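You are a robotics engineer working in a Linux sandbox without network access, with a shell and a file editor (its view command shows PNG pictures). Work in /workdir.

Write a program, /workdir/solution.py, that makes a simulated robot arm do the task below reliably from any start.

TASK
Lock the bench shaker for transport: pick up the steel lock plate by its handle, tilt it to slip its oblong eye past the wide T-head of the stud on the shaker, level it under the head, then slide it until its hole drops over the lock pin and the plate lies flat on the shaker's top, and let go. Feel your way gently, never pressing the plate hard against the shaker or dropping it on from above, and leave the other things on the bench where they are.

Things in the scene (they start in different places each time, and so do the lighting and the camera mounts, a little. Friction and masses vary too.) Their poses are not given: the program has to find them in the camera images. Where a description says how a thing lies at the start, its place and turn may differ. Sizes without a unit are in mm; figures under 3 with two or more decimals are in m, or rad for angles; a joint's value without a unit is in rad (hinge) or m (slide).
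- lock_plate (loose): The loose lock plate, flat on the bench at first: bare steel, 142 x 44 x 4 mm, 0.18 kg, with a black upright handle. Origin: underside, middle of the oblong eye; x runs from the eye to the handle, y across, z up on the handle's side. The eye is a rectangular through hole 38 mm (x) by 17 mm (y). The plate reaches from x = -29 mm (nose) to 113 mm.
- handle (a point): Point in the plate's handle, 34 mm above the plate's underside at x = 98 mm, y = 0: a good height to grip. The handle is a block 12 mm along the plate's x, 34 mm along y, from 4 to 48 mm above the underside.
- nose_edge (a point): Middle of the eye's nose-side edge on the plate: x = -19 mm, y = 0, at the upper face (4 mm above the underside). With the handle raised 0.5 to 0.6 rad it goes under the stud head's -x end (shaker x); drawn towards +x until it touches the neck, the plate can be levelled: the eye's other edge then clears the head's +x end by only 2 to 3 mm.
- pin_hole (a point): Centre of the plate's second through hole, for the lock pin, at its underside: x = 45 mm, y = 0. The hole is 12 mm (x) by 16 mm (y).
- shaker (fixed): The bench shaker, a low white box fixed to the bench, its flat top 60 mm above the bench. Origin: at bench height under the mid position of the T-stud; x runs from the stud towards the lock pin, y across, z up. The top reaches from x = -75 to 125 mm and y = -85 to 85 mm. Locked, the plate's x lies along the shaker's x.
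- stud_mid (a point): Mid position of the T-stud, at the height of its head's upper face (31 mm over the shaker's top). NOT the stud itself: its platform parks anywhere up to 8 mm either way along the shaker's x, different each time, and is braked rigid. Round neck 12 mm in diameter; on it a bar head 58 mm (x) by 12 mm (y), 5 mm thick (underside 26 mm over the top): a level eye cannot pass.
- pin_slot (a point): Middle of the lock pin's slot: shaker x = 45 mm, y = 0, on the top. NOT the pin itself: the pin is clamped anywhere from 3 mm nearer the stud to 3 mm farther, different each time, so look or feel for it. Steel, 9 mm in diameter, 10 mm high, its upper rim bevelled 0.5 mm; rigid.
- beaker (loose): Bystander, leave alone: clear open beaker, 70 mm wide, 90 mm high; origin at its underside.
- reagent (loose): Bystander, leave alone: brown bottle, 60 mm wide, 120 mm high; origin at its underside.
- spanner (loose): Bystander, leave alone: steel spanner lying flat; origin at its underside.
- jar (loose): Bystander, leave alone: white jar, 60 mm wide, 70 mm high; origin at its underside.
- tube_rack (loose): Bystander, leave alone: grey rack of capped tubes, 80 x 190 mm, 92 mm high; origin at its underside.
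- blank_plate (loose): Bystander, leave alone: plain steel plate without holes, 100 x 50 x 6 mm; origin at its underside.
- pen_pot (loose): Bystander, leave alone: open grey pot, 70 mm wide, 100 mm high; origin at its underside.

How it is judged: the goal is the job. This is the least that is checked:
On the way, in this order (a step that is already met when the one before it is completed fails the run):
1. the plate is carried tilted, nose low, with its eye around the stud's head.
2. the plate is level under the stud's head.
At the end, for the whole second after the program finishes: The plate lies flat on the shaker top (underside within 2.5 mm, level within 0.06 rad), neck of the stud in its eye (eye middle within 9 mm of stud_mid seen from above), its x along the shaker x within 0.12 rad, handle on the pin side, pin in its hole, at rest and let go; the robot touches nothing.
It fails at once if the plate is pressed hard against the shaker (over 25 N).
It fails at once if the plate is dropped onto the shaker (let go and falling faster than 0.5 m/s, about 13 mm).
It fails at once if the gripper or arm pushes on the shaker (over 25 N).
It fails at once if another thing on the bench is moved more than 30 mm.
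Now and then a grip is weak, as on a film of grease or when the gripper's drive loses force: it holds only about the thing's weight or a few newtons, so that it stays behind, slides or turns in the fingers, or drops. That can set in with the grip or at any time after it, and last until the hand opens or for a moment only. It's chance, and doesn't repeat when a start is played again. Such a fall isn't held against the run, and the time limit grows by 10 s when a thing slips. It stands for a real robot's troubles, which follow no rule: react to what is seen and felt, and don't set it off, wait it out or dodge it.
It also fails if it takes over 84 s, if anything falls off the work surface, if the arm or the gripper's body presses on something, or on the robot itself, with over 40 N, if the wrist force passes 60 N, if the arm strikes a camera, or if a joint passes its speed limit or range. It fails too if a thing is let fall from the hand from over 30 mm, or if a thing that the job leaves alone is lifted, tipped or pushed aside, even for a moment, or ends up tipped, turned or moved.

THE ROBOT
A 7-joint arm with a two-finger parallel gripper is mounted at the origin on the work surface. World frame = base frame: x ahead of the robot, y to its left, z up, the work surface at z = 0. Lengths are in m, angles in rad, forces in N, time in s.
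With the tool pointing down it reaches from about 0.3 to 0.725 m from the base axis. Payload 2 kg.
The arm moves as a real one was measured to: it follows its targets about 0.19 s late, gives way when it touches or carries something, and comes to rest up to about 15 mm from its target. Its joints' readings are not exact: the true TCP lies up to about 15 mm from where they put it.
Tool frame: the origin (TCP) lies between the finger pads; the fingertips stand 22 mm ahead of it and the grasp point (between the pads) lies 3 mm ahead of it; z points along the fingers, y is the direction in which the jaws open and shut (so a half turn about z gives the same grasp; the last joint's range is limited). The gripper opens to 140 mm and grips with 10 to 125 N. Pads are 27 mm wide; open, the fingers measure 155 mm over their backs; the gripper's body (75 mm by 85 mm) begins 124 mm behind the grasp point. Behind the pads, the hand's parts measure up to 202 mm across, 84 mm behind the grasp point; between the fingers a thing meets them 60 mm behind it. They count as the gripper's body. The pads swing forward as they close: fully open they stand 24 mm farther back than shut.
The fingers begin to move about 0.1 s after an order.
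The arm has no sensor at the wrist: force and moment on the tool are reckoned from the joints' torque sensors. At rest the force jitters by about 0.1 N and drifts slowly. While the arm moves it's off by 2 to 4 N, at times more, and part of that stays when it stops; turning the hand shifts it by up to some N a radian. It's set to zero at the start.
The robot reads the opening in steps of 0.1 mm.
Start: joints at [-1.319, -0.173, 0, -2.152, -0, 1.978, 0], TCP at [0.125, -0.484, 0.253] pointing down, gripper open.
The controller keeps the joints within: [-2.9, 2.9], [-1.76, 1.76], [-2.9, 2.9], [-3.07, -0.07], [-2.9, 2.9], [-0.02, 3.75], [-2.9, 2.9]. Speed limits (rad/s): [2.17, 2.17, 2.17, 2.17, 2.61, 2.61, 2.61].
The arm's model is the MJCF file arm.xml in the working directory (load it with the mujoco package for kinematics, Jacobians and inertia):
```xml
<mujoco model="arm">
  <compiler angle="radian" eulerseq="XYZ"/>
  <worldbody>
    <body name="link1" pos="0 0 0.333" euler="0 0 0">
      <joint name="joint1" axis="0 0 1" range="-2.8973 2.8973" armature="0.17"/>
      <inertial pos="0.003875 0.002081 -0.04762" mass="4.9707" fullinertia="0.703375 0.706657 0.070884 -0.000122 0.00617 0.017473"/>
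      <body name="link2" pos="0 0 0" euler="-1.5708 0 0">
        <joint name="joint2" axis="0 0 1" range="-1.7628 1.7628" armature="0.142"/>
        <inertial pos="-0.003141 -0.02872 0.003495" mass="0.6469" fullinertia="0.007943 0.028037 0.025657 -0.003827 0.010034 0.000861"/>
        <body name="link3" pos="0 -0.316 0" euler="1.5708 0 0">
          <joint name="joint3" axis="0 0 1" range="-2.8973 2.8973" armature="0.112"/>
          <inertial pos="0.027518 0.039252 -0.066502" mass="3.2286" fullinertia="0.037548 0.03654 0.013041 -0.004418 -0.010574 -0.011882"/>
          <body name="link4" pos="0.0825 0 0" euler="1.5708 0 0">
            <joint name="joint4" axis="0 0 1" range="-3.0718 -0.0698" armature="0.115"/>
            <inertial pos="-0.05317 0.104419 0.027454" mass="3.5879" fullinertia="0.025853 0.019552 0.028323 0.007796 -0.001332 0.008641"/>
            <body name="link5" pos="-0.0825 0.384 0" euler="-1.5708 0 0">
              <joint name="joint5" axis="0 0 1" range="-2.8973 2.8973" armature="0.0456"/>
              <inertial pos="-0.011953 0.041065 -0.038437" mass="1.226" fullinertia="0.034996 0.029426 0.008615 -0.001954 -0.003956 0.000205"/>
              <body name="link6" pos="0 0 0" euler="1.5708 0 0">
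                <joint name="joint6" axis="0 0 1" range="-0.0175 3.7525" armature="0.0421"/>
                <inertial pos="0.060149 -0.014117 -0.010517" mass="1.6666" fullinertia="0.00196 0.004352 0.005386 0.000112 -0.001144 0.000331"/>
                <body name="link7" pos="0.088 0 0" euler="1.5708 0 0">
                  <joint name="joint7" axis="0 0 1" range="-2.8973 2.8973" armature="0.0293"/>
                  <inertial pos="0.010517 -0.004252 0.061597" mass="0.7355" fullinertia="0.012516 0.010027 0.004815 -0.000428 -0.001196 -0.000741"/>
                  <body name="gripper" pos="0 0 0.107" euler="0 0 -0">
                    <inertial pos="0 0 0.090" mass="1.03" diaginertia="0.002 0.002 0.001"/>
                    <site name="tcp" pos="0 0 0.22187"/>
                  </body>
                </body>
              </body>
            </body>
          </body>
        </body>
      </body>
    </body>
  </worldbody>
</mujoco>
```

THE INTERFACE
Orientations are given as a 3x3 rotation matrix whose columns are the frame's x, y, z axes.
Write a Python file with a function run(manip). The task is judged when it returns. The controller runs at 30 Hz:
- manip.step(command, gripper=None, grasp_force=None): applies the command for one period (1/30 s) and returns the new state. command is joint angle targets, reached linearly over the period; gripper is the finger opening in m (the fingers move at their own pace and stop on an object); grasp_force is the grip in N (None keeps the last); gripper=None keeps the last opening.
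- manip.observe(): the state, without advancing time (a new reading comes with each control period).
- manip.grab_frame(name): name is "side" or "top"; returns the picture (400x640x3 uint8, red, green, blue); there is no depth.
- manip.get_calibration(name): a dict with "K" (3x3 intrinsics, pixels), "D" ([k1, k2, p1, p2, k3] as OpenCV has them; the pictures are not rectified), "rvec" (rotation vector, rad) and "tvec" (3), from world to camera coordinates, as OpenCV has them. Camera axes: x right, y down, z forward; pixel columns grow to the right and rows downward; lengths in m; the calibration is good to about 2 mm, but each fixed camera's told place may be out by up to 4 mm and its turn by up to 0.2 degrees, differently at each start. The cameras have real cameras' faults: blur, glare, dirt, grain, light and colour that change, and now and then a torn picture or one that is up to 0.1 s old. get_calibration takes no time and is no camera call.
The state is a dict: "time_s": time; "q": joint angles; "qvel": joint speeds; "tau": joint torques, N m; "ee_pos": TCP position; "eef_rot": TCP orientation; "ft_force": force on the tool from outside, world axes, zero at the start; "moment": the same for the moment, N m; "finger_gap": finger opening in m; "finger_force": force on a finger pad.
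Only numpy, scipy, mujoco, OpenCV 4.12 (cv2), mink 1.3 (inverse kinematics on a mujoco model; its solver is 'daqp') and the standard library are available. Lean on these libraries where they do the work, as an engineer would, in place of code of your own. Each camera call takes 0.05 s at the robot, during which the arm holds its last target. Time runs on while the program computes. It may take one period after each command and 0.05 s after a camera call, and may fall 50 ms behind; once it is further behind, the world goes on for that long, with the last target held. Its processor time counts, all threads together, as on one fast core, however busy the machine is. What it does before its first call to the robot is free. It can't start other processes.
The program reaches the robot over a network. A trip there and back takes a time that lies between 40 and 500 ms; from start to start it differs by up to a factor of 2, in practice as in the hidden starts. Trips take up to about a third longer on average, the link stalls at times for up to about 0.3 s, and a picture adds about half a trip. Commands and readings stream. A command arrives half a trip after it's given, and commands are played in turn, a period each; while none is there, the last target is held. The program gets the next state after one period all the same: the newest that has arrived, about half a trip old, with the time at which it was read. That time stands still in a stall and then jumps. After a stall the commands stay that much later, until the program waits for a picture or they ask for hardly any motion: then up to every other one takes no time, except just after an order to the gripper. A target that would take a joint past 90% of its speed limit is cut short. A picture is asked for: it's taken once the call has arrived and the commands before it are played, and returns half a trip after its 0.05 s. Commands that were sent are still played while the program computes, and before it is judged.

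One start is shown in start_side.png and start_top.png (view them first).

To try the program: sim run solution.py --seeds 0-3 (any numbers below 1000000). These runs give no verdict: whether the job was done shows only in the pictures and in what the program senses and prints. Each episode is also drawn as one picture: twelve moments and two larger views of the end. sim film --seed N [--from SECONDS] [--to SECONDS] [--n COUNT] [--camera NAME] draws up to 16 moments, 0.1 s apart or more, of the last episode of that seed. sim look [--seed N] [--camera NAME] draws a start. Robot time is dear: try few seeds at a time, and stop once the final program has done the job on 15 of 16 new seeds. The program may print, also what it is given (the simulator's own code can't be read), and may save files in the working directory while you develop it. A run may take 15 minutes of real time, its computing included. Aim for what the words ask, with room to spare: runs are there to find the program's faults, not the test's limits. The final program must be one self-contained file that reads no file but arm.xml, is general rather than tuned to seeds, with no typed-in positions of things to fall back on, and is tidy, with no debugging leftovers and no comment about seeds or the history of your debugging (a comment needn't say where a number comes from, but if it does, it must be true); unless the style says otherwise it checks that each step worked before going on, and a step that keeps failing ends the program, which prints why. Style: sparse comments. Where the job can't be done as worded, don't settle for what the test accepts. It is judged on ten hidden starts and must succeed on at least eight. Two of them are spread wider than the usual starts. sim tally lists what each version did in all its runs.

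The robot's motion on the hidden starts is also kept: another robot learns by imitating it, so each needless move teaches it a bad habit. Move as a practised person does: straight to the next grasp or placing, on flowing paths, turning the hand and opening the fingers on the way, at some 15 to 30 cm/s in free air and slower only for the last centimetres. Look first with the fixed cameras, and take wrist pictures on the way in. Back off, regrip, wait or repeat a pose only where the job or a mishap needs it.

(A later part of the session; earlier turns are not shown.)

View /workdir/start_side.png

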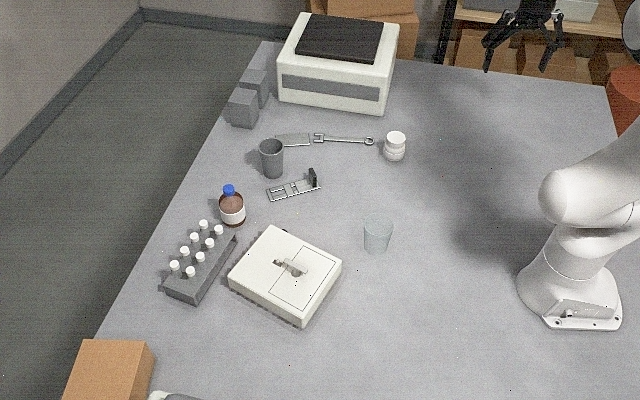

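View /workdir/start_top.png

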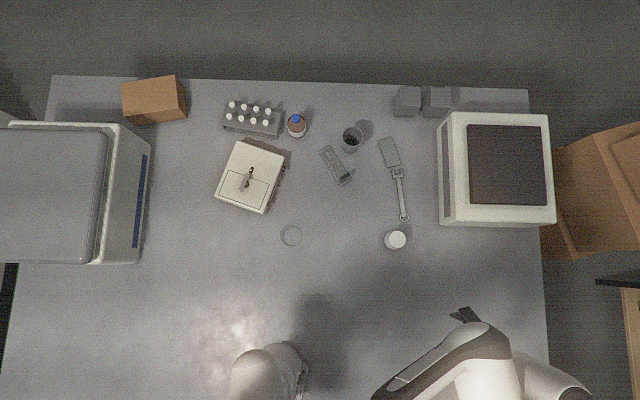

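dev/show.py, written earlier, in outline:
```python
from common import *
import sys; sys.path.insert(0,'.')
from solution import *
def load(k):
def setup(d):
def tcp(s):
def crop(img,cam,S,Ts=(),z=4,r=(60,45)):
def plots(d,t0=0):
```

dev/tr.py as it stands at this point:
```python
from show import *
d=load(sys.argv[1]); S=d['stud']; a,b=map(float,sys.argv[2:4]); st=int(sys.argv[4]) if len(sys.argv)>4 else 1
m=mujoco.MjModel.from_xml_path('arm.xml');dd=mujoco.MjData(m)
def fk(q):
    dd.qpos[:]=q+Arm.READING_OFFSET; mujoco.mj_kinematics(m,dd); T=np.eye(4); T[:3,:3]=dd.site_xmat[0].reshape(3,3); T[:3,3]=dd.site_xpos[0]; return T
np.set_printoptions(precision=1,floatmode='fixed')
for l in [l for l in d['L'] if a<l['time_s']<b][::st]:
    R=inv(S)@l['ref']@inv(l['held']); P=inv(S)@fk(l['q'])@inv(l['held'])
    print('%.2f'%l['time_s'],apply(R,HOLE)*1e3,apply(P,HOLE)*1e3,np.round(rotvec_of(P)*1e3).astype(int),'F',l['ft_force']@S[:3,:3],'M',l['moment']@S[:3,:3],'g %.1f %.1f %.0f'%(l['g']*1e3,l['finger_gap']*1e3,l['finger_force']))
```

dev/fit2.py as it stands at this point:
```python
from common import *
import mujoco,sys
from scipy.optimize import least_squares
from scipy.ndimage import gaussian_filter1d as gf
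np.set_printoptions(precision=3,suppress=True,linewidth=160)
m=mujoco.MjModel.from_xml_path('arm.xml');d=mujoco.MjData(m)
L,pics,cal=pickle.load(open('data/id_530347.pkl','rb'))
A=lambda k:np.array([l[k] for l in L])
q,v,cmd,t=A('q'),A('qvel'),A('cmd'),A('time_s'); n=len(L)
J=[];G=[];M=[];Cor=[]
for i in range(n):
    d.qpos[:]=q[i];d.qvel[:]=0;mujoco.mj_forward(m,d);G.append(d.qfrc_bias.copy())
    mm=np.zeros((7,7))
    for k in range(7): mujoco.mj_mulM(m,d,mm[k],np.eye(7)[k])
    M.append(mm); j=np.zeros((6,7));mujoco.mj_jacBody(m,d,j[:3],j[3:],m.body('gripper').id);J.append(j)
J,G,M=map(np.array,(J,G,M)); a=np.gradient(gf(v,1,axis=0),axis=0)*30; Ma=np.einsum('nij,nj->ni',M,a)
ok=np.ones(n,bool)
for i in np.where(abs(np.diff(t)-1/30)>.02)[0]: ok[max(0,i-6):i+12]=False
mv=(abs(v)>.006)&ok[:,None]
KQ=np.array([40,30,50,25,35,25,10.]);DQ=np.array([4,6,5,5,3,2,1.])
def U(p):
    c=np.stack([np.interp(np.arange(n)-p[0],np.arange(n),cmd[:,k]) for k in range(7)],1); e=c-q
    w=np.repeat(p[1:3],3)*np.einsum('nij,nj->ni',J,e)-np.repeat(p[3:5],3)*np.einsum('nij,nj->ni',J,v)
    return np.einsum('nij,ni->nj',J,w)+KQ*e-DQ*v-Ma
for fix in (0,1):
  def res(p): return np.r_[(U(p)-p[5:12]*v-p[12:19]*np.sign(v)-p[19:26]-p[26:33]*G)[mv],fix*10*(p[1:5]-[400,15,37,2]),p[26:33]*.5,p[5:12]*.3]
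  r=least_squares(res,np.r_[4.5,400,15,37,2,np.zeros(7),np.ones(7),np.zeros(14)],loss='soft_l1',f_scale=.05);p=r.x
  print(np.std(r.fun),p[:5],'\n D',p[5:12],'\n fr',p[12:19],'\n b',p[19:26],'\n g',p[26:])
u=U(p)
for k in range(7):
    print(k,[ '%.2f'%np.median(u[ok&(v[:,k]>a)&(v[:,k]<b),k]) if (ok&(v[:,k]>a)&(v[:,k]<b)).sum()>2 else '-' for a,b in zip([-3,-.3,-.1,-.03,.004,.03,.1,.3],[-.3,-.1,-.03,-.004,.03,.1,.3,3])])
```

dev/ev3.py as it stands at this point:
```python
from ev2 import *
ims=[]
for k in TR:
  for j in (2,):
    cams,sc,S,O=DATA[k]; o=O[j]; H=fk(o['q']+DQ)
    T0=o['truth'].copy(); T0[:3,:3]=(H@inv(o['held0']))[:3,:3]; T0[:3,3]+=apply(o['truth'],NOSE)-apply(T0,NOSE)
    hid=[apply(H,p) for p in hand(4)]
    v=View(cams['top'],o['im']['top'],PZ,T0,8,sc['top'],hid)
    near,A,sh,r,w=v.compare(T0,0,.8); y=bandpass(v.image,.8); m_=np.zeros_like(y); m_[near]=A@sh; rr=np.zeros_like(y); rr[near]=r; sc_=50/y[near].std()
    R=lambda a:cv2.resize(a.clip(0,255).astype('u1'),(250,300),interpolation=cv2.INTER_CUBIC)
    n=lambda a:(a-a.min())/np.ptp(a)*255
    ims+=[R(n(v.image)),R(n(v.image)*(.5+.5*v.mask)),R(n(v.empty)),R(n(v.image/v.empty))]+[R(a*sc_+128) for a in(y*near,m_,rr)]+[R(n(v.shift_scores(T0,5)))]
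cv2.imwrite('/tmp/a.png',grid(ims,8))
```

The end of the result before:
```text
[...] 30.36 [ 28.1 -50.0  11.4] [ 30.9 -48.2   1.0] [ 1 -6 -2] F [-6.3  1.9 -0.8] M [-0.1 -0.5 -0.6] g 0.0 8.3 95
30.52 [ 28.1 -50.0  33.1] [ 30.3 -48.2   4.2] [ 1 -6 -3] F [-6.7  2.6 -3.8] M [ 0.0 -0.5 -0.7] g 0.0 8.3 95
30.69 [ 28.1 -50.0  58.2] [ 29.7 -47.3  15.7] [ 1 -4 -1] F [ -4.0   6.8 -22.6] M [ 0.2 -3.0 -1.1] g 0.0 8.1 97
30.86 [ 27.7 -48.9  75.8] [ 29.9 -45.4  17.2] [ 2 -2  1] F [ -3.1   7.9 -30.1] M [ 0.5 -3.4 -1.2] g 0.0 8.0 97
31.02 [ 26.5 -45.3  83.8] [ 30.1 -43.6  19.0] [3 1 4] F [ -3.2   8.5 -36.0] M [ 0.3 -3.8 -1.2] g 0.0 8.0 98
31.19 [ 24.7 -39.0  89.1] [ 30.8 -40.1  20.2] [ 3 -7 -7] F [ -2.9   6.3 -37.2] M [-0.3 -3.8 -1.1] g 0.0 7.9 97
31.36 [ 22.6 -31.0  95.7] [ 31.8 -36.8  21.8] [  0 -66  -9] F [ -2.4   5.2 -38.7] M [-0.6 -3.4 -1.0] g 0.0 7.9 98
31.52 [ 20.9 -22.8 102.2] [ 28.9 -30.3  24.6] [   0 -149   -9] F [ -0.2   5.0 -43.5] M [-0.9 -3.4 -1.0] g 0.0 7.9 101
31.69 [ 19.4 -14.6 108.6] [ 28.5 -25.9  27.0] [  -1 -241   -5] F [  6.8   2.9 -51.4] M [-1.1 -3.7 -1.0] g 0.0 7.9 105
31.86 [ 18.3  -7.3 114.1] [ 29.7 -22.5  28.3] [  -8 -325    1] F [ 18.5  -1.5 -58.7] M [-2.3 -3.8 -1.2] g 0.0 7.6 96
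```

```bash
cd /workdir; sed -i 's/apply(R,HOLE)/apply(R,PT)/; s/apply(P,HOLE)/apply(P,PT)/; s/^m=mujoco/PT=NOSE if len(sys.argv)>5 else HOLE\nm=mujoco/' dev/tr.py; python dev/tr.py 12 10.2 15.8 5 n; echo;python dev/tr.py 13 10.1 15.8 5 n; python dev/tr.py 10 6.2 9.6 3
```

```text
10.48 [-39.3  -0.5  45.7] [-38.2   1.3  46.8] [  15 -566   -7] F [ 1.8 -0.2  1.6] M [ 0.1  2.2 -0.1] g 0.0 8.2 98
10.65 [-39.2  -0.4  45.7] [-38.2   1.3  46.8] [  15 -566   -7] F [ 1.9 -0.1  1.6] M [ 0.1  2.2 -0.1] g 0.0 8.2 98
10.82 [-39.0  -0.1  44.8] [-38.2   1.0  46.8] [  13 -565   -6] F [ 1.7 -0.6  1.5] M [ 0.1  2.3 -0.0] g 0.0 8.2 98
10.98 [-39.0  -0.0  39.7] [-37.6   1.2  46.9] [   8 -563   -6] F [ 1.6 -1.0  1.7] M [0.2 2.1 0.2] g 0.0 8.2 98
11.15 [-39.0  -0.0  31.0] [-37.9   0.9  43.2] [   3 -561   -4] F [ 1.0 -1.3  0.8] M [0.1 1.9 0.2] g 0.0 8.2 98
11.31 [-39.0  -0.0  23.0] [-37.6   2.5  35.2] [   6 -563   -4] F [ 1.0 -1.3  0.9] M [0.2 1.9 0.4] g 0.0 8.2 98
11.48 [-39.0  -0.0  19.3] [-38.1   2.5  24.8] [   7 -562   -4] F [ 1.4 -1.2  1.0] M [0.2 2.2 0.2] g 0.0 8.2 98
11.65 [-39.0  -0.0  19.0] [-38.1   2.5  20.4] [   8 -562   -4] F [1.4 0.1 1.1] M [ 0.1  2.2 -0.1] g 0.0 8.2 98
11.82 [-37.7  -0.0  19.0] [-38.0   2.6  20.1] [   8 -562   -5] F [1.5 0.2 1.9] M [ 0.1  2.2 -0.1] g 0.0 8.2 98
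11.98 [-32.5  -0.0  19.0] [-37.8   2.3  20.1] [   7 -562   -5] F [1.2 0.2 1.6] M [ 0.1  2.3 -0.2] g 0.0 8.2 98
12.15 [-23.0  -0.0  19.0] [-33.5   1.9  20.8] [   6 -563   -5] F [ 1.2 -0.0  0.9] M [ 0.1  2.0 -0.1] g 0.0 8.2 98
12.32 [-11.8  -0.0  19.0] [-23.8   2.4  21.3] [   7 -563   -5] F [ 1.3 -0.1  0.3] M [ 0.1  1.9 -0.1] g 0.0 8.2 98
12.48 [-3.1  0.0 19.0] [-11.7   2.5  21.1] [   8 -563   -5] F [1.1 0.3 0.0] M [-0.0  1.7 -0.1] g 0.0 8.2 98
12.65 [ 1.2 -0.0 21.4] [-6.0  2.8 19.0] [   7 -556   -6] F [-3.1  0.8  0.1] M [-0.2  2.9 -0.3] g 0.0 8.2 99
12.81 [ 2.0 -0.0 28.9] [-6.2  2.9 17.6] [   6 -551   -3] F [-4.0  0.6 -0.9] M [-0.2  3.1 -0.4] g 0.0 8.2 98
12.98 [ 2.0 -0.0 33.7] [-6.2  2.8 22.1] [   4 -546   -5] F [-3.1  2.1 -1.8] M [-0.2  2.9 -0.5] g 0.0 8.2 98
13.15 [ 2.0 -0.0 34.0] [-7.3  2.4 27.8] [   3 -544   -7] F [-2.2  2.5 -4.6] M [ 0.0  2.4 -0.4] g 0.0 8.2 98
13.32 [ 2.0 -0.0 34.0] [-7.2  2.3 27.8] [   3 -544   -7] F [-2.6  2.6 -4.9] M [ 0.1  2.7 -0.4] g 0.0 8.2 98
13.48 [ 2.0 -0.0 34.0] [-7.2  2.2 27.8] [   3 -545   -6] F [-3.2  2.9 -5.3] M [ 0.2  2.9 -0.4] g 0.0 8.2 98
13.65 [ 2.0 -0.0 34.0] [-7.2  2.2 27.8] [   3 -544   -6] F [-3.0  2.8 -4.6] M [ 0.2  2.7 -0.4] g 0.0 8.2 98
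13.82 [ 2.0 -0.0 34.0] [-7.1  2.4 27.7] [   4 -531   -7] F [-3.0  2.6 -3.1] M [-0.0  2.6 -0.5] g 0.0 8.2 98
13.97 [ 2.0 -0.0 34.0] [-6.8  2.4 27.6] [   4 -495   -8] F [-2.3  1.8 -2.4] M [ 0.1  2.9 -0.4] g 0.0 8.2 98
14.15 [ 2.0 -0.0 34.0] [-6.5  2.3 27.7] [   3 -436   -7] F [-2.0  1.7 -2.1] M [ 0.1  2.7 -0.4] g 0.0 8.2 98
14.31 [ 2.0 -0.0 34.0] [-6.3  2.1 27.9] [   2 -376   -6] F [-2.2  1.8 -3.0] M [-0.1  2.2 -0.4] g 0.0 8.2 98
14.48 [ 2.0 -0.0 34.0] [-6.0  2.0 28.1] [   1 -310   -5] F [-1.2  0.3 -2.6] M [ 0.2  2.2 -0.1] g 0.0 8.2 98
14.65 [ 2.0 -0.0 34.0] [-5.8  1.9 28.2] [   1 -248   -5] F [-1.2  1.5 -3.6] M [-0.1  1.8 -0.4] g 0.0 8.2 98
14.82 [ 2.0 -0.0 34.0] [-5.6  1.8 28.4] [   0 -186   -4] F [-0.4  0.4 -3.7] M [ 0.0  1.7 -0.2] g 0.0 8.2 98
14.97 [ 2.0 -0.0 34.0] [-5.4  1.7 28.5] [   0 -128   -4] F [-1.0  0.2 -4.0] M [ 0.0  1.4 -0.2] g 0.0 8.2 98
15.15 [ 2.0  0.0 34.0] [-5.2  1.6 28.6] [  0 -64  -3] F [-1.3  0.2 -5.5] M [-0.1  0.8 -0.1] g 0.0 8.2 98
15.32 [ 2.0 -0.0 34.0] [-5.0  1.6 28.6] [  0 -17  -2] F [-1.3 -0.7 -5.6] M [0.1 0.6 0.0] g 0.0 8.2 98
15.48 [ 2.0 -0.0 34.0] [-5.0  1.6 28.7] [ 0  9 -2] F [-1.2  0.7 -5.4] M [-0.1  0.6 -0.2] g 0.0 8.2 98
15.65 [ 2.0 -0.0 34.0] [-5.0  1.6 28.7] [ 0 14 -2] F [-1.8  0.8 -5.2] M [-0.2  0.5 -0.2] g 0.0 8.2 98

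10.35 [-37.0   2.0  43.3] [-36.5   1.3  43.1] [   3 -569    5] F [-0.4  2.2 -3.9] M [-0.3  1.4  0.1] g 0.0 8.2 98
10.52 [-37.6   1.4  43.3] [-36.5   1.3  43.1] [   3 -569    5] F [-0.4  2.2 -3.9] M [-0.3  1.4  0.1] g 0.0 8.2 98
10.68 [-38.8   0.2  42.4] [-37.0   1.0  43.0] [   3 -567    3] F [-0.2  2.3 -4.1] M [-0.3  1.3  0.0] g 0.0 8.2 98
10.85 [-39.0  -0.0  37.9] [-38.7  -0.9  42.6] [  -1 -560    0] F [ 0.1  2.9 -4.4] M [-0.3  1.4 -0.0] g 0.0 8.2 98
11.02 [-39.0  -0.0  29.9] [-39.3  -1.6  39.7] [  -3 -558    1] F [ 0.0  3.3 -3.6] M [-0.3  1.3  0.0] g 0.0 8.2 98
11.18 [-39.0  -0.0  22.6] [-39.0  -1.0  31.0] [  -2 -560    1] F [-0.9  2.7 -4.0] M [-0.3  1.3  0.1] g 0.0 8.2 98
11.35 [-39.0  -0.0  19.3] [-39.0  -0.9  22.3] [  -1 -559    1] F [-0.8  3.3 -4.2] M [-0.2  1.4  0.1] g 0.0 8.2 98
11.52 [-39.0  -0.0  19.0] [-38.8  -0.7  18.8] [  -1 -560    1] F [-1.3  3.2 -3.9] M [-0.2  1.4  0.2] g 0.0 8.2 98
11.68 [-37.7  -0.0  19.0] [-38.7  -0.6  18.8] [  -1 -560    1] F [-1.4  3.0 -3.7] M [-0.2  1.3  0.2] g 0.0 11.4 15
11.85 [-32.5  -0.0  19.0] [-38.2  -0.8  18.9] [  -1 -560    0] F [-1.6  2.9 -3.8] M [-0.2  1.4  0.2] g 0.0 7.6 102
12.02 [-23.0  -0.0  19.0] [-33.4  -0.7  19.6] [  -1 -560    0] F [-1.5  2.9 -4.2] M [-0.3  1.4  0.2] g 0.0 7.6 102
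12.18 [-11.8  -0.0  19.0] [-23.6  -0.4  19.7] [  -1 -560    0] F [-1.4  2.7 -3.7] M [-0.2  1.3  0.2] g 0.0 7.6 102
12.35 [-3.1 -0.0 19.0] [-11.8  -0.2  19.5] [  -1 -560    1] F [-1.4  3.5 -3.8] M [-0.2  1.3  0.2] g 0.0 7.6 102
12.52 [ 1.2 -0.0 21.4] [-7.8  0.3 16.7] [   0 -552    1] F [-6.3  3.1  0.2] M [-0.4  2.5  0.2] g 0.0 7.6 102
12.68 [ 2.0 -0.0 28.9] [-7.9  0.2 17.3] [  -2 -547    2] F [-6.0  3.4 -3.7] M [-0.1  3.1  0.2] g 0.0 7.6 102
12.85 [ 2.0 -0.0 33.7] [-8.3 -0.1 21.3] [  -5 -542    0] F [-5.2  3.4 -4.0] M [0.0 2.8 0.3] g 0.0 7.6 102
13.02 [ 2.0 -0.0 34.0] [-8.3 -1.3 27.0] [  -6 -541   -2] F [-5.9  3.8 -2.7] M [0.1 2.9 0.3] g 0.0 7.6 102
13.18 [ 2.0 -0.0 34.0] [-8.2 -1.4 27.7] [  -6 -541   -2] F [-5.9  3.2 -2.7] M [0.0 3.0 0.2] g 0.0 7.6 102
13.35 [ 2.0  0.0 34.0] [-8.1 -1.5 27.7] [  -6 -541   -1] F [-6.1  3.4 -2.6] M [0.2 3.1 0.3] g 0.0 7.6 102
13.52 [ 2.0 -0.0 34.0] [-8.2 -1.4 27.7] [  -6 -541   -1] F [-5.5  3.1 -2.7] M [0.1 2.8 0.2] g 0.0 7.6 102
13.68 [ 2.0  0.0 34.0] [-8.6 -1.4 28.6] [  -6 -525   -1] F [-5.0  3.1 -2.7] M [0.2 2.5 0.3] g 0.0 7.6 102
13.85 [ 2.0 -0.0 34.0] [-8.5 -1.4 28.8] [  -7 -485    0] F [-4.2  3.1 -3.1] M [0.1 2.3 0.2] g 0.0 7.6 102
14.02 [ 2.0 -0.0 34.0] [-8.1 -1.5 28.9] [  -6 -426    0] F [-4.5  2.6 -3.5] M [0.0 2.1 0.3] g 0.0 7.6 102
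14.18 [ 2.0  0.0 34.0] [-7.9 -1.6 29.1] [  -6 -362    1] F [-2.6  2.3 -3.4] M [0.0 1.8 0.0] g 0.0 7.6 102
14.35 [ 2.0 -0.0 34.0] [-7.7 -1.6 29.2] [  -6 -299    1] F [-2.4  2.5 -4.5] M [-0.1  1.6  0.0] g 0.0 7.6 102
14.52 [ 2.0  0.0 34.0] [-7.4 -1.7 29.4] [  -6 -237    2] F [-1.2  3.4 -5.6] M [-0.3  1.4 -0.2] g 0.0 7.6 102
14.68 [ 2.0 -0.0 34.0] [-7.2 -1.7 29.5] [  -6 -175    2] F [-0.1  2.6 -6.5] M [-0.4  1.1 -0.3] g 0.0 7.6 102
14.85 [ 2.0  0.0 34.0] [-7.0 -1.7 29.6] [  -6 -113    2] F [-1.0  1.5 -4.3] M [-0.0  0.9 -0.2] g 0.0 7.6 101
15.02 [ 2.0  0.0 34.0] [-6.8 -1.6 29.6] [ -6 -53   2] F [-1.9  1.9 -4.4] M [-0.0  0.7 -0.0] g 0.0 7.6 101
15.18 [ 2.0 -0.0 34.0] [-6.7 -1.6 29.7] [-6 -8  2] F [-1.5  2.8 -4.2] M [ 0.0  0.5 -0.1] g 0.0 7.6 101
15.35 [ 2.0 -0.0 34.0] [-6.7 -1.5 29.6] [-7 15  2] F [-1.0  3.4 -4.2] M [ 0.0  0.4 -0.2] g 0.0 7.6 101
15.52 [ 2.0  0.0 34.0] [-6.7 -1.5 29.6] [-7 19  2] F [-1.2  3.5 -3.8] M [ 0.1  0.4 -0.2] g 0.0 7.6 101
15.68 [ 2.7  0.0 30.4] [-6.1 -1.6 26.0] [-7 19  2] F [-1.1  3.4 -3.9] M [ 0.1  0.3 -0.2] g 0.0 7.6 101
6.21 [ -20.5 -220.9  -60.0] [ -18.3 -221.0  -59.4] [    3    -5 -1446] F [-0.8 -2.6  1.3] M [-0.3  0.2  0.2] g 0.0 13.4 1
6.31 [ -20.5 -220.9  -60.0] [ -18.0 -221.0  -58.9] [    4    -6 -1446] F [-0.1 -1.8  1.2] M [ 0.0 -0.0  0.1] g 0.0 8.1 98
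6.41 [ -20.5 -220.9  -58.7] [ -18.0 -221.0  -58.9] [    4    -6 -1446] F [-0.3 -1.8  2.2] M [0.0 0.0 0.1] g 0.0 8.1 99
6.51 [ -20.5 -220.9  -53.7] [ -18.2 -221.0  -59.1] [    4    -5 -1446] F [-0.2 -2.0 -0.9] M [-0.0 -0.0  0.1] g 0.0 10.3 42
6.61 [ -20.5 -220.9  -46.6] [ -18.3 -221.0  -59.0] [    4    -5 -1446] F [-0.1 -1.7 -1.4] M [0.0 0.0 0.2] g 0.0 10.6 35
6.70 [ -20.5 -220.9  -43.0] [ -18.5 -221.0  -56.9] [    4    -5 -1446] F [-0.1 -2.0 -3.1] M [ 0.0 -0.0  0.2] g 0.0 10.6 35
6.81 [ -20.5 -220.9  -42.6] [ -18.5 -221.0  -48.8] [    3    -5 -1446] F [ 0.3 -2.2 -1.1] M [0.1 0.0 0.3] g 0.0 10.6 35
6.91 [ -20.5 -220.9  -42.6] [ -17.8 -221.0  -42.0] [    4    -6 -1446] F [ 0.2 -2.0 -1.4] M [ 0.1 -0.1  0.2] g 0.0 10.6 35
7.01 [ -20.5 -220.9  -42.6] [ -17.6 -221.0  -40.2] [    5    -6 -1446] F [ 0.6 -2.0 -2.4] M [ 0.2 -0.2  0.2] g 0.0 10.6 35
7.11 [ -20.5 -220.9  -42.7] [ -17.9 -221.0  -40.3] [    4    -6 -1446] F [ 0.2 -2.1 -3.0] M [ 0.2 -0.0  0.3] g 0.0 10.6 35
7.21 [ -20.5 -220.9  -43.3] [ -17.9 -221.0  -40.3] [    4    -6 -1446] F [ 0.5 -2.1 -2.7] M [ 0.2 -0.1  0.3] g 0.0 10.6 35
7.31 [ -20.5 -220.9  -45.5] [ -18.3 -221.0  -40.6] [    4    -5 -1446] F [ 0.4 -2.2 -2.1] M [ 0.1 -0.0  0.3] g 0.0 10.6 35
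7.41 [ -20.5 -220.9  -49.5] [ -19.1 -221.0  -41.3] [    2    -4 -1446] F [ 0.2 -2.2 -1.6] M [0.0 0.0 0.3] g 0.0 10.6 35
7.50 [ -20.5 -220.9  -54.5] [ -19.3 -220.9  -43.0] [    2    -3 -1446] F [ 0.1 -2.2 -1.0] M [-0.0  0.1  0.2] g 0.0 10.6 35
7.61 [ -20.5 -220.9  -59.0] [ -18.7 -221.0  -47.1] [    3    -5 -1446] F [-0.8 -2.5 -1.4] M [ 0.1 -0.1  0.1] g 0.0 10.6 35
7.71 [ -20.5 -220.9  -61.8] [ -18.5 -221.0  -52.6] [    4    -5 -1446] F [ 0.2 -2.6 -1.7] M [0.1 0.0 0.3] g 0.0 10.6 35
7.81 [ -20.5 -220.9  -62.9] [ -18.5 -221.0  -58.0] [    4    -5 -1446] F [ 0.7 -2.4 -2.6] M [0.1 0.0 0.4] g 0.0 10.6 35
7.91 [ -20.5 -220.9  -63.0] [ -17.6 -220.9  -60.2] [    5    -7 -1446] F [ 0.2 -2.7 -1.2] M [ 0.2 -0.0  0.3] g 0.0 10.7 34
8.01 [ -20.5 -220.9  -63.0] [ -17.2 -220.9  -60.2] [    6    -8 -1446] F [ 0.0 -2.7 -1.2] M [0.2 0.1 0.3] g 0.0 10.7 34
8.11 [ -20.5 -220.9  -63.0] [ -17.2 -220.9  -60.2] [    6    -8 -1446] F [-0.0 -2.6 -1.3] M [0.2 0.1 0.3] g 0.0 10.7 34
8.21 [ -20.5 -220.9  -62.9] [ -17.2 -220.9  -60.2] [    6    -8 -1446] F [ 0.1 -2.7 -0.7] M [0.2 0.0 0.3] g 15.6 10.7 34
8.31 [ -19.7 -220.9  -62.3] [ -17.2 -220.9  -60.2] [    6    -8 -1446] F [ 0.2 -2.7 -0.6] M [0.2 0.0 0.3] g 20.9 10.7 34
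8.40 [ -18.3 -220.9  -61.1] [ -17.3 -220.9  -60.2] [    6    -8 -1446] F [ 0.1 -2.7  0.9] M [0.2 0.0 0.3] g 26.2 10.7 34
8.51 [ -17.4 -220.9  -60.3] [ -17.6 -220.9  -60.6] [    5    -7 -1446] F [ 0.1 -2.5  0.1] M [0.2 0.0 0.3] g 31.6 18.0 0
8.61 [ -17.2 -220.9  -60.2] [ -17.4 -220.9  -60.5] [    5    -7 -1446] F [-0.3 -2.7  0.4] M [0.1 0.1 0.3] g 36.0 23.3 0
8.71 [ -17.9 -220.9  -60.1] [ -15.9 -220.9  -60.2] [    8   -11 -1446] F [-0.2 -2.6  0.5] M [ 0.2 -0.0  0.2] g 36.0 28.7 0
8.81 [ -19.9 -220.9  -60.0] [ -15.8 -220.9  -60.2] [    9   -11 -1446] F [-0.4 -2.7  0.4] M [ 0.2 -0.0  0.2] g 36.0 34.0 0
8.91 [ -20.5 -220.9  -60.0] [ -15.8 -220.9  -60.2] [    9   -11 -1446] F [-0.5 -2.8  0.4] M [0.2 0.0 0.2] g 36.0 36.0 0
9.01 [ -20.5 -220.9  -60.0] [ -17.2 -220.9  -60.3] [    6    -8 -1446] F [ 0.2 -2.7  0.4] M [0.2 0.0 0.3] g 28.0 36.0 0
9.11 [ -20.5 -220.9  -60.0] [ -18.8 -220.9  -60.1] [    3    -4 -1446] F [ 0.7 -3.3  0.4] M [0.2 0.2 0.5] g 20.0 36.0 0
9.21 [ -20.5 -220.9  -60.0] [ -18.6 -220.9  -59.7] [    4    -5 -1446] F [ 0.7 -3.5  0.1] M [0.3 0.1 0.5] g 12.0 32.6 0
9.31 [ -20.5 -220.9  -60.0] [ -18.4 -220.9  -59.3] [    4    -5 -1446] F [ 0.6 -3.5 -0.2] M [0.3 0.0 0.5] g 4.0 24.6 0
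9.40 [ -20.5 -220.9  -60.0] [ -18.3 -220.9  -59.1] [    4    -6 -1446] F [ 0.8 -3.5 -0.3] M [0.4 0.0 0.5] g 0.0 17.6 0
9.51 [ -20.5 -220.9  -60.0] [ -18.2 -220.9  -58.9] [    4    -6 -1446] F [ 1.3 -3.4 -1.1] M [ 0.4 -0.1  0.5] g 0.0 10.0 49
```

```bash
cd /workdir; cat > dev/fit3.py <<'E'
from show import *
from scipy.optimize import least_squares
from scipy.ndimage import gaussian_filter1d as gf
m=mujoco.MjModel.from_xml_path('arm.xml');d=mujoco.MjData(m); gid=m.body('gripper').id
KQ=np.array([40,30,50,25,35,25,10.]);DQ=np.array([4,6,5,5,3,2,1.])
RUNS=[]
for fn in sorted(glob.glob('data/run_*')):
    D=pickle.load(open(fn,'rb')); L=D['L']
    if '507298' in fn and len(L)<700: continue
    sight=[f['i'] for f in D['F'][6:]]
    if not sight: continue
    L=L[:sight[0]+36]; A=lambda k:np.array([l[k] for l in L]); q,v,cmd,t=A('q'),A('qvel'),A('cmd'),A('time_s'); n=len(L)
    J=[];G=[];M=[];PL=[];C=[]
    for i in range(n):
        d.qpos[:]=q[i];d.qvel[:]=0;mujoco.mj_forward(m,d);G.append(d.qfrc_bias.copy()); mm=np.zeros((7,7))
        for k in range(7): mujoco.mj_mulM(m,d,mm[k],np.eye(7)[k])
        M.append(mm); j=np.zeros((6,7));mujoco.mj_jacBody(m,d,j[:3],j[3:],gid);J.append(j)
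        R=d.site_xmat[0].reshape(3,3); C.append([j[2]]+[np.cross(R[:,k],UP)@j[3:] for k in range(3)])
        j=np.zeros((3,7)); ld=L[max(i-6,0)]['load']
        if ld is not None: mujoco.mj_jac(m,d,j,None,d.site_xpos[0]+R@ld,gid)
        PL.append(j[2]*PLATE_WEIGHT)
    J,G,M,PL,C=map(np.array,(J,G,M,PL,C)); Ma=np.einsum('nij,nj->ni',M,np.gradient(gf(v,1,axis=0),axis=0)*30)
    ok=(A('ee_pos')[:,2]>.075)&((A('finger_force')>80)|(A('finger_gap')>.02))
    for i in np.where(abs(np.diff(t)-1/30)>.02)[0]: ok[max(0,i-3):i+14]=False
    def U(lag,p,q=q,v=v,cmd=cmd,J=J,Ma=Ma,PL=PL,n=n):
        c=np.stack([np.interp(np.arange(n)-lag,np.arange(n),cmd[:,k]) for k in range(7)],1); e=c-q
        w=np.repeat(p[:2],3)*np.einsum('nij,nj->ni',J,e)-np.repeat(p[2:4],3)*np.einsum('nij,nj->ni',J,v)
        return np.einsum('nij,ni->nj',J,w)+KQ*e-DQ*v-Ma-PL
    mv=(abs(v)>.008)&ok[:,None]
    f=lambda lag:np.median(abs((U(lag,[370,13.6,36,2])-(np.diag(Arm.JOINT_DAMPING)-DQ)*v-Arm.FRICTION*np.sign(v)-Arm.BIAS)[mv]))
    lag=min(np.arange(2,14,.1),key=f); print(fn,'lag %.1f est %.2f res %.2f'%(lag,L[-1]['lag'],f(lag)))
    RUNS.append(dict(U=U,lag=lag,mv=mv,v=v,q=q,G=G,C=C))
cat=lambda k:np.concatenate([r[k] for r in RUNS]); mv,v,q,G,C=map(cat,('mv','v','q','G','C')); sel=mv&(abs(v)<.5)
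def uu(p): return np.concatenate([r['U'](r['lag']+p[40+i],p) for i,r in enumerate(RUNS)])
def res(p,full):
    r=uu(p)-p[4:11]*v-p[11:18]*np.sign(v)-p[18:25]
    if full>0: r=r-np.einsum('k,nkj->nj',p[25:29],C)
    if full>1: r=r-p[29:36]*abs(G)*np.sign(v)
    return r
for full in(0,1,2):
    r=least_squares(lambda p:np.r_[res(p,full)[sel],p[25:40]*.05],np.r_[370,13.6,36,2,np.zeros(7),Arm.FRICTION,Arm.BIAS,np.zeros(15+len(RUNS))],loss='soft_l1',f_scale=.05,x_scale='jac',max_nfev=25);p=r.x; R=res(p,full)
    print(full,'mad',np.array([np.median(abs(R[sel[:,k],k])) for k in range(7)]),sel.sum(0),p[:4],'\n D',p[4:11],'\n fr',p[11:18],'\n b',p[18:25],'\n mass',p[25:29],'\n ld',p[29:36])
    if full==0: R0=R
ims=[]
for k in range(7):
    for X in (v[:,k],q[:,k],G[:,k],q[:,6]):
        im=np.full((200,400,3),255,'u1'); s=sel[:,k]; cv2.line(im,(0,100),(400,100),(0,0,0)); x=X[s]
        for a,b,c in zip((x-x.min())/(np.ptp(x)+1e-9)*399,100-R0[s,k]*200,v[s,k]): cv2.circle(im,(int(a),int(np.clip(b,0,199))),1,(0,0,255) if c>0 else (255,0,0))
        cv2.putText(im,'j%d %.2f..%.2f'%(k+1,x.min(),x.max()),(3,12),0,.45,(0,0,0)); ims.append(im)
cv2.imwrite('/tmp/a.png',grid(ims,4))
E
OMP_NUM_THREADS=2 python dev/fit3.py
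```

View /tmp/a.png

```text
data/run_507298.pkl lag 4.7 est 4.17 res 0.17
data/run_507633.pkl lag 4.8 est 4.17 res 0.37
data/run_507647.pkl lag 7.0 est 6.50 res 0.22
data/run_513669.pkl lag 6.8 est 0.23 res 0.15
data/run_516297.pkl lag 5.2 est 4.50 res 0.13
data/run_518089.pkl lag 5.1 est 0.18 res 0.09
data/run_521001.pkl lag 6.6 est 0.22 res 0.15
data/run_522197.pkl lag 5.2 est 4.67 res 0.26
data/run_525163.pkl lag 6.6 est 0.23 res 0.13
data/run_527427.pkl lag 5.2 est 4.50 res 0.11
data/run_530347.pkl lag 4.8 est 0.16 res 0.15
data/run_530409.pkl lag 4.9 est 0.17 res 0.16
data/run_532673.pkl lag 7.1 est 0.24 res 0.13
data/run_535658.pkl lag 5.6 est 0.20 res 0.25
0 mad [0.162 0.121 0.149 0.111 0.073 0.062 0.038] [1275 2077  607 1905 1087 2054 1284] [318.259   4.996  33.943   0.706] 
 D [ 1.667  1.579 -5.135  1.211  1.638  1.021  0.367] 
 fr [0.672 0.953 0.479 0.806 1.007 0.503 0.296] 
 b [ 0.02  -0.675 -0.241  0.218  0.091 -0.022 -0.01 ] 
 mass [0. 0. 0. 0.] 
 ld [ 0. -0. -0.  0. -0. -0.  0.]
1 mad [0.159 0.12  0.155 0.106 0.058 0.042 0.042] [1275 2077  607 1905 1087 2054 1284] [335.439   6.43   35.113   0.886] 
 D [ 1.561  1.597 -5.233  1.153  1.456  0.879  0.33 ] 
 fr [0.671 0.998 0.508 0.825 1.044 0.525 0.323] 
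 b [ 0.016 -0.336 -0.243 -0.075  0.072 -0.024 -0.005] 
 mass [ 0.874 -0.091 -0.035 -0.04 ] 
 ld [-0.  0. -0.  0. -0.  0.  0.]
2 mad [0.158 0.104 0.156 0.098 0.047 0.041 0.039] [1275 2077  607 1905 1087 2054 1284] [338.977   5.317  34.581   0.708] 
 D [ 1.715  1.421 -4.294  1.13   1.373  0.845  0.375] 
 fr [0.676 0.483 0.501 0.359 0.803 0.4   0.282] 
 b [ 0.023 -0.011 -0.178 -0.368  0.065 -0.089 -0.022] 
 mass [ 1.505 -0.076 -0.041 -0.103] 
 ld [0.    0.02  0.011 0.022 0.36  0.04  1.579]
```

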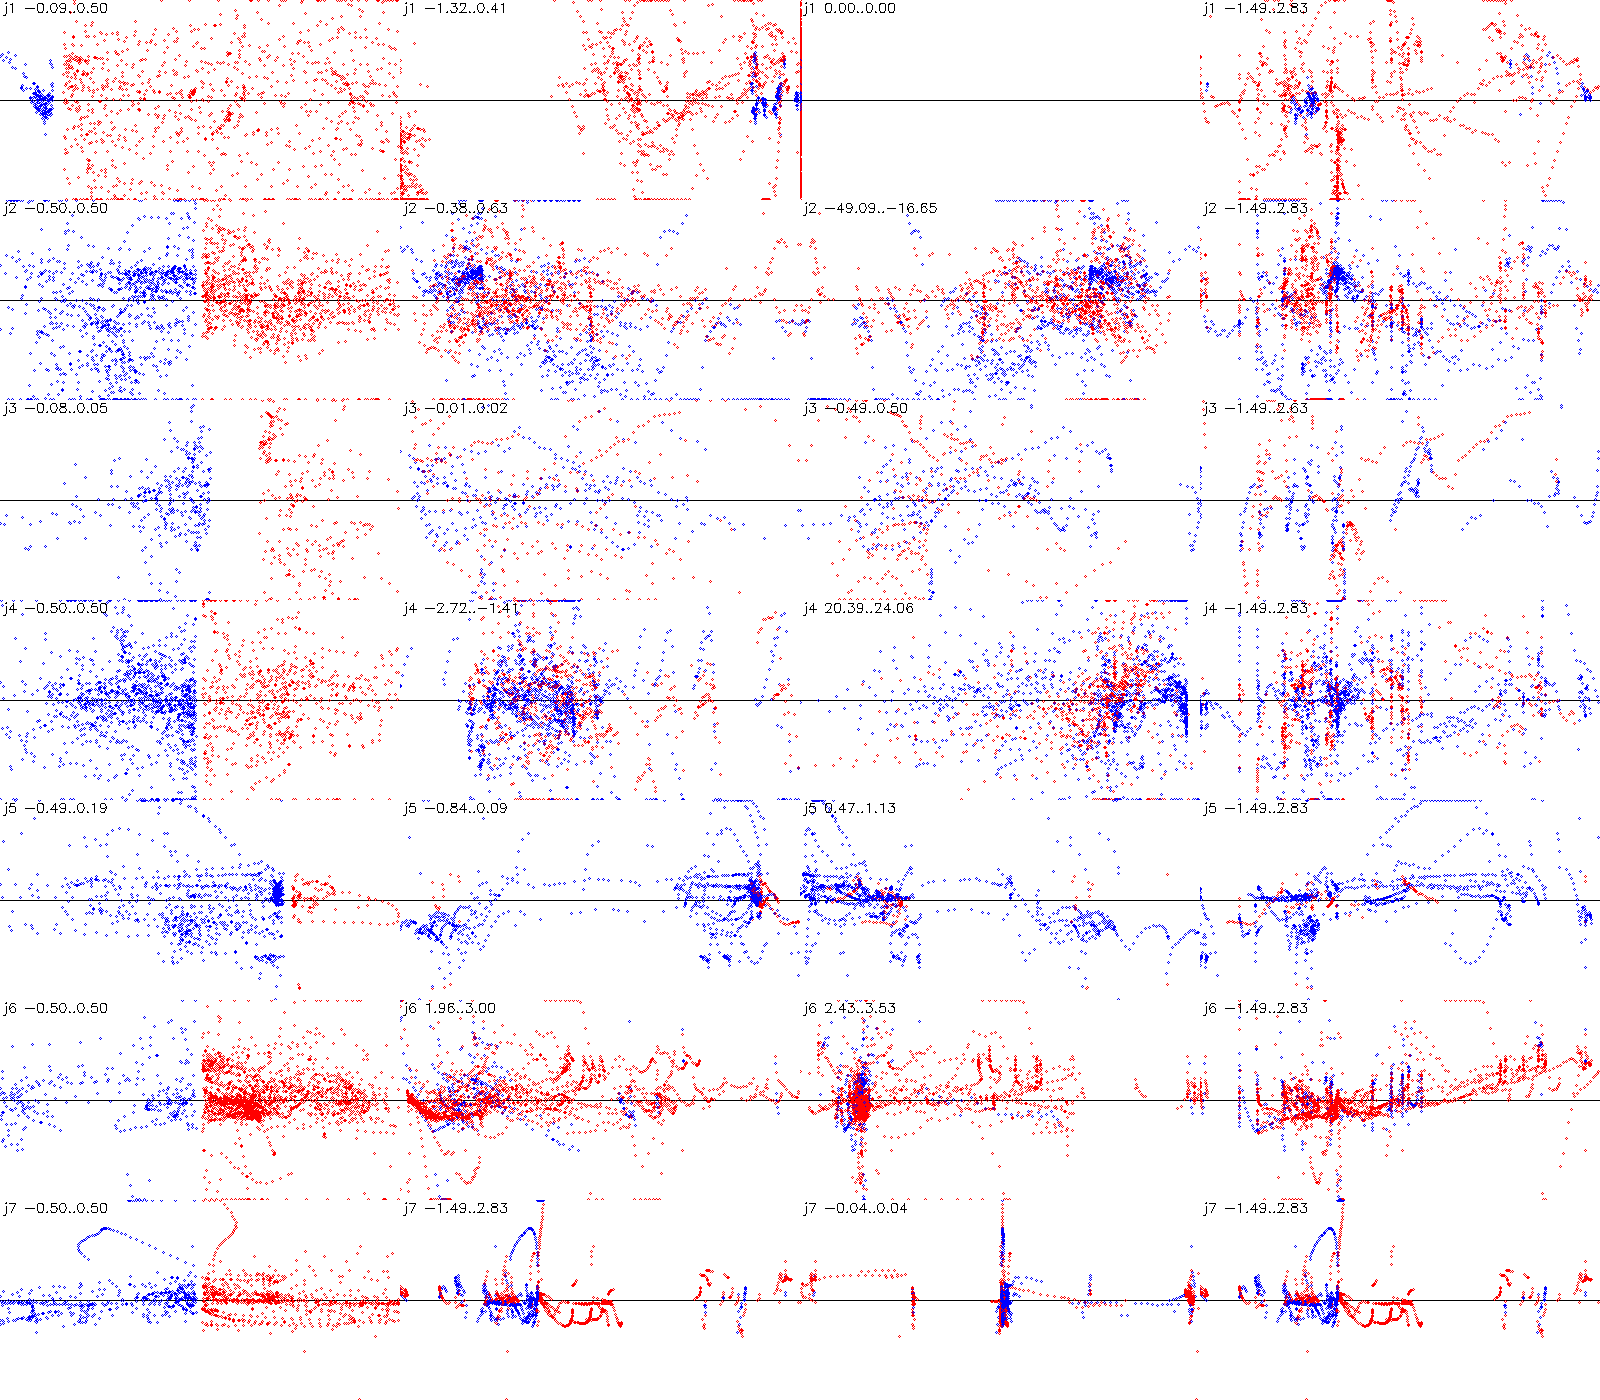

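```bash
cd /workdir; cat > dev/fit4.py <<'E'
from show import *
m=mujoco.MjModel.from_xml_path('arm.xml');d=mujoco.MjData(m); gid=m.body('gripper').id
np.set_printoptions(precision=2,floatmode='fixed')
for k in sys.argv[1:]:
    D=load(k); L=D['L']; i0=D['F'][6]['i']; S=D['stud']; lag=round(L[-1]['lag']*30)
    print('seed',k,'q',L[i0]['q'])
    for i in (i0-1,i0+22,i0+30,i0+38,i0+48,i0+56):
        l=L[i]; r=L[i-lag+1] if i>i0 else l; d.qpos[:]=l['q']+Arm.READING_OFFSET; mujoco.mj_forward(m,d); J=np.zeros((6,7));mujoco.mj_jacBody(m,d,J[:3],J[3:],gid)
        K=Arm.JOINT_STIFFNESS+(J.T*Arm.FLANGE_STIFFNESS)@J; e=r['qref']-d.qpos
        T=np.eye(4); T[:3,:3]=d.site_xmat[0].reshape(3,3); T[:3,3]=d.site_xpos[0]
        err=apply(inv(S)@T@inv(l['held']),NOSE)-apply(inv(S)@r['ref']@inv(l['held']),NOSE)
        print('  err',err*1e3,'e',np.round(e*1e3).astype(int),'Ke',K@e,'v',np.round(l['qvel']*100).astype(int))
E
python dev/fit4.py 0 1 2 9 10 11 12 13
```

```text
seed 0 q [ 0.26 -0.14 -0.01 -2.42 -0.74  2.64 -0.33]
  err [ 0.30  2.09 -0.67] e [-3 -2  5  0  0 -7 -5] Ke [-0.04 -0.15  0.33  0.03 -0.10 -0.21 -0.14] v [0 0 0 0 0 0 0]
  err [0.33 0.60 1.93] e [ -1   2   2  -3 -10   3   5] Ke [ 0.17  0.42  0.30 -0.47 -0.44  0.02 -0.02] v [ -1   9   0  -1 -14   9  14]
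  err [-0.09  2.43  0.46] e [-1 -1  1 -1 -4 -4 -2] Ke [-0.10  0.11  0.03 -0.19 -0.22 -0.18 -0.10] v [ -2   9   0  -3 -14   9  14]
  err [-0.06  2.35 -0.54] e [ 0 -2  1  0  0 -6 -6] Ke [-0.02 -0.11  0.02  0.01 -0.09 -0.21 -0.14] v [ 0  0  0  0 -1  0  0]
  err [-1.55  1.88  0.08] e [-2  3  0  4  1 -4 -8] Ke [-0.26  0.18 -0.20  0.18 -0.02 -0.17 -0.16] v [-3  3  0  5  0  0 -3]
  err [-1.84  1.80  0.78] e [-3  5  1  5 -1 -2 -8] Ke [-0.33  0.38 -0.12  0.11 -0.09 -0.14 -0.17] v [ -7  16  -2  16   5   6 -12]
seed 1 q [ 0.33 -0.17 -0.01 -2.55 -0.08  2.94  1.66]
  err [-0.36 -0.40 -1.03] e [-1 -2  2  0  1  0  1] Ke [-0.04 -0.26  0.11  0.17  0.05  0.06  0.03] v [0 0 0 0 0 0 0]
  err [ 0.05 -0.28  1.81] e [-2  2  2 -5 -4 10  5] Ke [-0.06  0.35  0.13 -0.49 -0.12  0.17  0.07] v [-1 12  0 -5 -1 18  1]
  err [-0.81 -0.60 -0.79] e [-2 -1  2 -1  0  3  2] Ke [-0.02 -0.20  0.15  0.13  0.01  0.14  0.04] v [-1  8  0 -3 -3 11  3]
  err [-0.45 -0.50 -1.02] e [-1 -2  2  0  1  0  1] Ke [-0.02 -0.26  0.12  0.16  0.04  0.07  0.03] v [0 0 0 0 0 0 0]
  err [-2.42 -0.49 -0.07] e [-1  6  2  7  2  0  0] Ke [-0.02  0.19  0.09  0.42  0.07  0.06  0.02] v [ 0  9  0 12  1 -4  0]
  err [-2.55 -0.53  0.04] e [-1  6  1  5  1  3  0] Ke [0.01 0.18 0.10 0.34 0.04 0.13 0.01] v [ 0 20  0 24  2 -4 -2]
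seed 2 q [ 0.26 -0.19 -0.00 -2.50 -0.75  2.68  2.78]
  err [-0.07 -0.39 -0.87] e [-1 -2  2  0  1  0  0] Ke [-0.03 -0.24  0.13  0.14  0.05  0.04  0.02] v [0 0 0 0 0 0 0]
  err [-1.16 -1.34  2.63] e [ -4   8   3   2 -12   6  15] Ke [-0.10  0.70  0.22 -0.26 -0.42  0.11  0.18] v [ -3  11   0  -2 -21  11  20]
  err [-0.59 -0.83  0.00] e [-3  1  3  1 -3  2  4] Ke [-0.08  0.01  0.16  0.07 -0.09  0.08  0.07] v [ -2   9   0   0 -14   8  14]
  err [-0.31 -0.35 -0.96] e [-1 -2  2  0  1  0  0] Ke [-0.06 -0.25  0.08  0.17  0.05  0.04  0.02] v [0 0 0 0 0 0 0]
  err [-2.31 -0.64 -0.01] e [-3  6  0  6  1  2 -3] Ke [-0.30  0.18 -0.18  0.38  0.08  0.07 -0.02] v [-4  7  0  8  3  1 -6]
  err [-3.00 -0.30  0.10] e [-4  7  1  7  1  3 -3] Ke [-0.47  0.23 -0.26  0.43  0.08  0.06 -0.02] v [ -7  17  -2  17   4   4 -11]
seed 9 q [ 0.21 -0.10 -0.01 -2.49 -0.08  2.95 -1.47]
  err [1.03 1.09 0.05] e [-3 -1  2  0 -2 -3 -4] Ke [-0.07 -0.02  0.16 -0.07 -0.14 -0.12 -0.12] v [0 0 0 0 0 0 0]
  err [0.09 0.01 3.12] e [ 0  6  0 -4 -3 10 -3] Ke [ 0.20  0.74  0.19 -0.63 -0.19  0.10 -0.12] v [ 0  7  0 -3 -2 11  2]
  err [0.52 1.44 1.77] e [-2  3  0 -1 -4  3 -3] Ke [-0.09  0.43 -0.02 -0.35 -0.22 -0.04 -0.11] v [-1 10  0 -3 -5 14  5]
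  err [0.86 1.40 0.02] e [-1 -1  0  0 -2 -3 -5] Ke [-0.04 -0.02 -0.03 -0.07 -0.14 -0.11 -0.13] v [ 0  0  0  0 -1  1  0]
  err [-1.11  1.30  0.28] e [ 0  5 -1  6 -1 -3 -5] Ke [-0.05  0.23 -0.06  0.26 -0.09 -0.10 -0.13] v [ 0  4  0  6  0 -3  0]
  err [-2.89  1.12  1.04] e [ 0 11 -1 11  0 -2 -7] Ke [-0.01  0.57 -0.06  0.45 -0.05 -0.07 -0.15] v [ 0 18  0 22  4 -4 -3]
seed 10 q [ 0.23 -0.11 -0.00 -2.42 -0.72  2.72 -0.45]
  err [ 0.34  1.88 -0.56] e [-2 -2  3  0  0 -6 -5] Ke [-0.03 -0.13  0.23  0.04 -0.09 -0.19 -0.14] v [0 0 0 0 0 0 0]
  err [0.05 1.13 2.19] e [-4  4  3  0 -8  1  4] Ke [-0.08  0.56  0.25 -0.38 -0.36 -0.10 -0.03] v [ -2   8   0  -3 -15  10  14]
  err [-0.13  1.76  0.35] e [-3  0  3  1 -4 -4 -2] Ke [-0.08  0.11  0.18 -0.07 -0.22 -0.16 -0.09] v [ -2   9   0  -1 -15   9  15]
  err [ 0.18  2.10 -0.48] e [-2 -2  2  0  0 -6 -6] Ke [-0.05 -0.12  0.14  0.02 -0.09 -0.19 -0.14] v [ 0  0  0  0 -1  0  1]
  err [-1.27  1.50  0.20] e [-2  4  2  5  2 -4 -8] Ke [-0.21  0.20 -0.02  0.20  0.01 -0.15 -0.16] v [-2  3  0  5  1 -1 -3]
  err [-1.99  1.39  0.65] e [-2  6  0  5  0  0 -8] Ke [-0.28  0.33 -0.19  0.18 -0.07 -0.05 -0.17] v [ -6  17   0  18   7   1 -12]
seed 11 q [ 0.31 -0.20  0.00 -2.49 -0.77  2.62 -0.26]
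  err [0.41 2.56 0.40] e [ 1 -1 -1  0  0 -6 -6] Ke [ 0.03  0.11 -0.07 -0.18 -0.08 -0.25 -0.14] v [0 0 0 0 0 0 0]
  err [0.48 2.23 3.37] e [ -4   3   4  -4 -14   1  10] Ke [-0.07  0.72  0.33 -0.80 -0.58 -0.15  0.03] v [ -3  10   0  -1 -15  11  14]
  err [0.54 2.21 1.52] e [-3  1  4 -1 -5 -4  1] Ke [-0.05  0.35  0.29 -0.40 -0.27 -0.21 -0.07] v [ -3  10   0  -3 -17  10  17]
  err [0.59 2.44 0.44] e [-2 -1  3  0  0 -6 -5] Ke [-0.04  0.11  0.21 -0.20 -0.07 -0.25 -0.13] v [ 0  0  0  0 -1  0  1]
  err [-0.99  1.85  0.71] e [-3  4  2  4  1 -4 -8] Ke [-0.23  0.32  0.01  0.04 -0.02 -0.20 -0.16] v [-3  3  0  4  0  0 -3]
  err [-1.95  2.35  1.55] e [-4  7  0  5  0 -2 -8] Ke [-0.45  0.57 -0.29  0.00 -0.07 -0.19 -0.17] v [ -9  15   0  15   3   6 -11]
seed 12 q [ 0.40 -0.16 -0.01 -2.46 -0.76  2.64 -0.29]
  err [1.24 2.32 1.14] e [-2  0  4  0  1 -7 -5] Ke [ 0.01  0.28  0.34 -0.32 -0.07 -0.28 -0.14] v [0 0 0 0 0 0 0]
  err [1.41 1.53 3.98] e [-3  5  3 -4 -8  4  4] Ke [-0.01  0.88  0.26 -0.90 -0.35 -0.08 -0.03] v [ -2  10   0  -2 -16  12  17]
  err [0.92 2.52 1.83] e [-1  2  2 -1 -3 -4 -2] Ke [-0.03  0.44  0.15 -0.46 -0.17 -0.25 -0.10] v [ -3   8   0  -2 -14   9  14]
  err [1.01 2.57 1.14] e [ 0  0  2 -1  0 -6 -5] Ke [ 0.02  0.29  0.12 -0.33 -0.07 -0.28 -0.14] v [0 0 0 0 0 0 0]
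  err [-0.75  2.08  1.46] e [-2  5  0  4  1 -3 -8] Ke [-0.23  0.50 -0.13 -0.10 -0.01 -0.21 -0.16] v [-4  5  0  7  2  0 -5]
  err [-0.67  2.52  2.26] e [-3  7  1  3  0 -3 -7] Ke [-0.29  0.71 -0.11 -0.25 -0.08 -0.25 -0.17] v [ -8  16  -2  16   4   5 -12]
seed 13 q [ 0.33 -0.04 -0.01 -2.34 -0.71  2.70  2.69]
  err [ 0.43 -0.71 -0.24] e [-3 -1  4  0  1 -1  1] Ke [ 0.00 -0.08  0.30  0.04  0.06  0.02  0.02] v [0 0 0 0 0 0 0]
  err [-0.07 -1.31  3.44] e [ -4   6   3  -2 -11   9  13] Ke [-0.06  0.83  0.29 -0.58 -0.38  0.15  0.15] v [ -2   9   0  -3 -17  12  17]
  err [-0.02 -0.89  0.70] e [-2  2  3  0 -3  2  5] Ke [-0.02  0.16  0.22 -0.09 -0.09  0.07  0.07] v [ -2   7   0  -1 -12   7  11]
  err [ 0.32 -0.59 -0.22] e [-2 -1  3  0  1  0  1] Ke [ 0.00 -0.08  0.21  0.03  0.05  0.02  0.02] v [0 0 0 0 0 0 0]
  err [-2.12 -0.77  0.34] e [-3  6  2  7  3  1 -4] Ke [-0.27  0.28 -0.04  0.36  0.13  0.03 -0.03] v [-3  7  0  9  5  0 -7]
  err [-2.77 -0.37  0.72] e [-3  8  1  8  3  2 -4] Ke [-0.40  0.40 -0.25  0.36  0.13  0.02 -0.03] v [ -6  17   0  19   8   1 -13]
```

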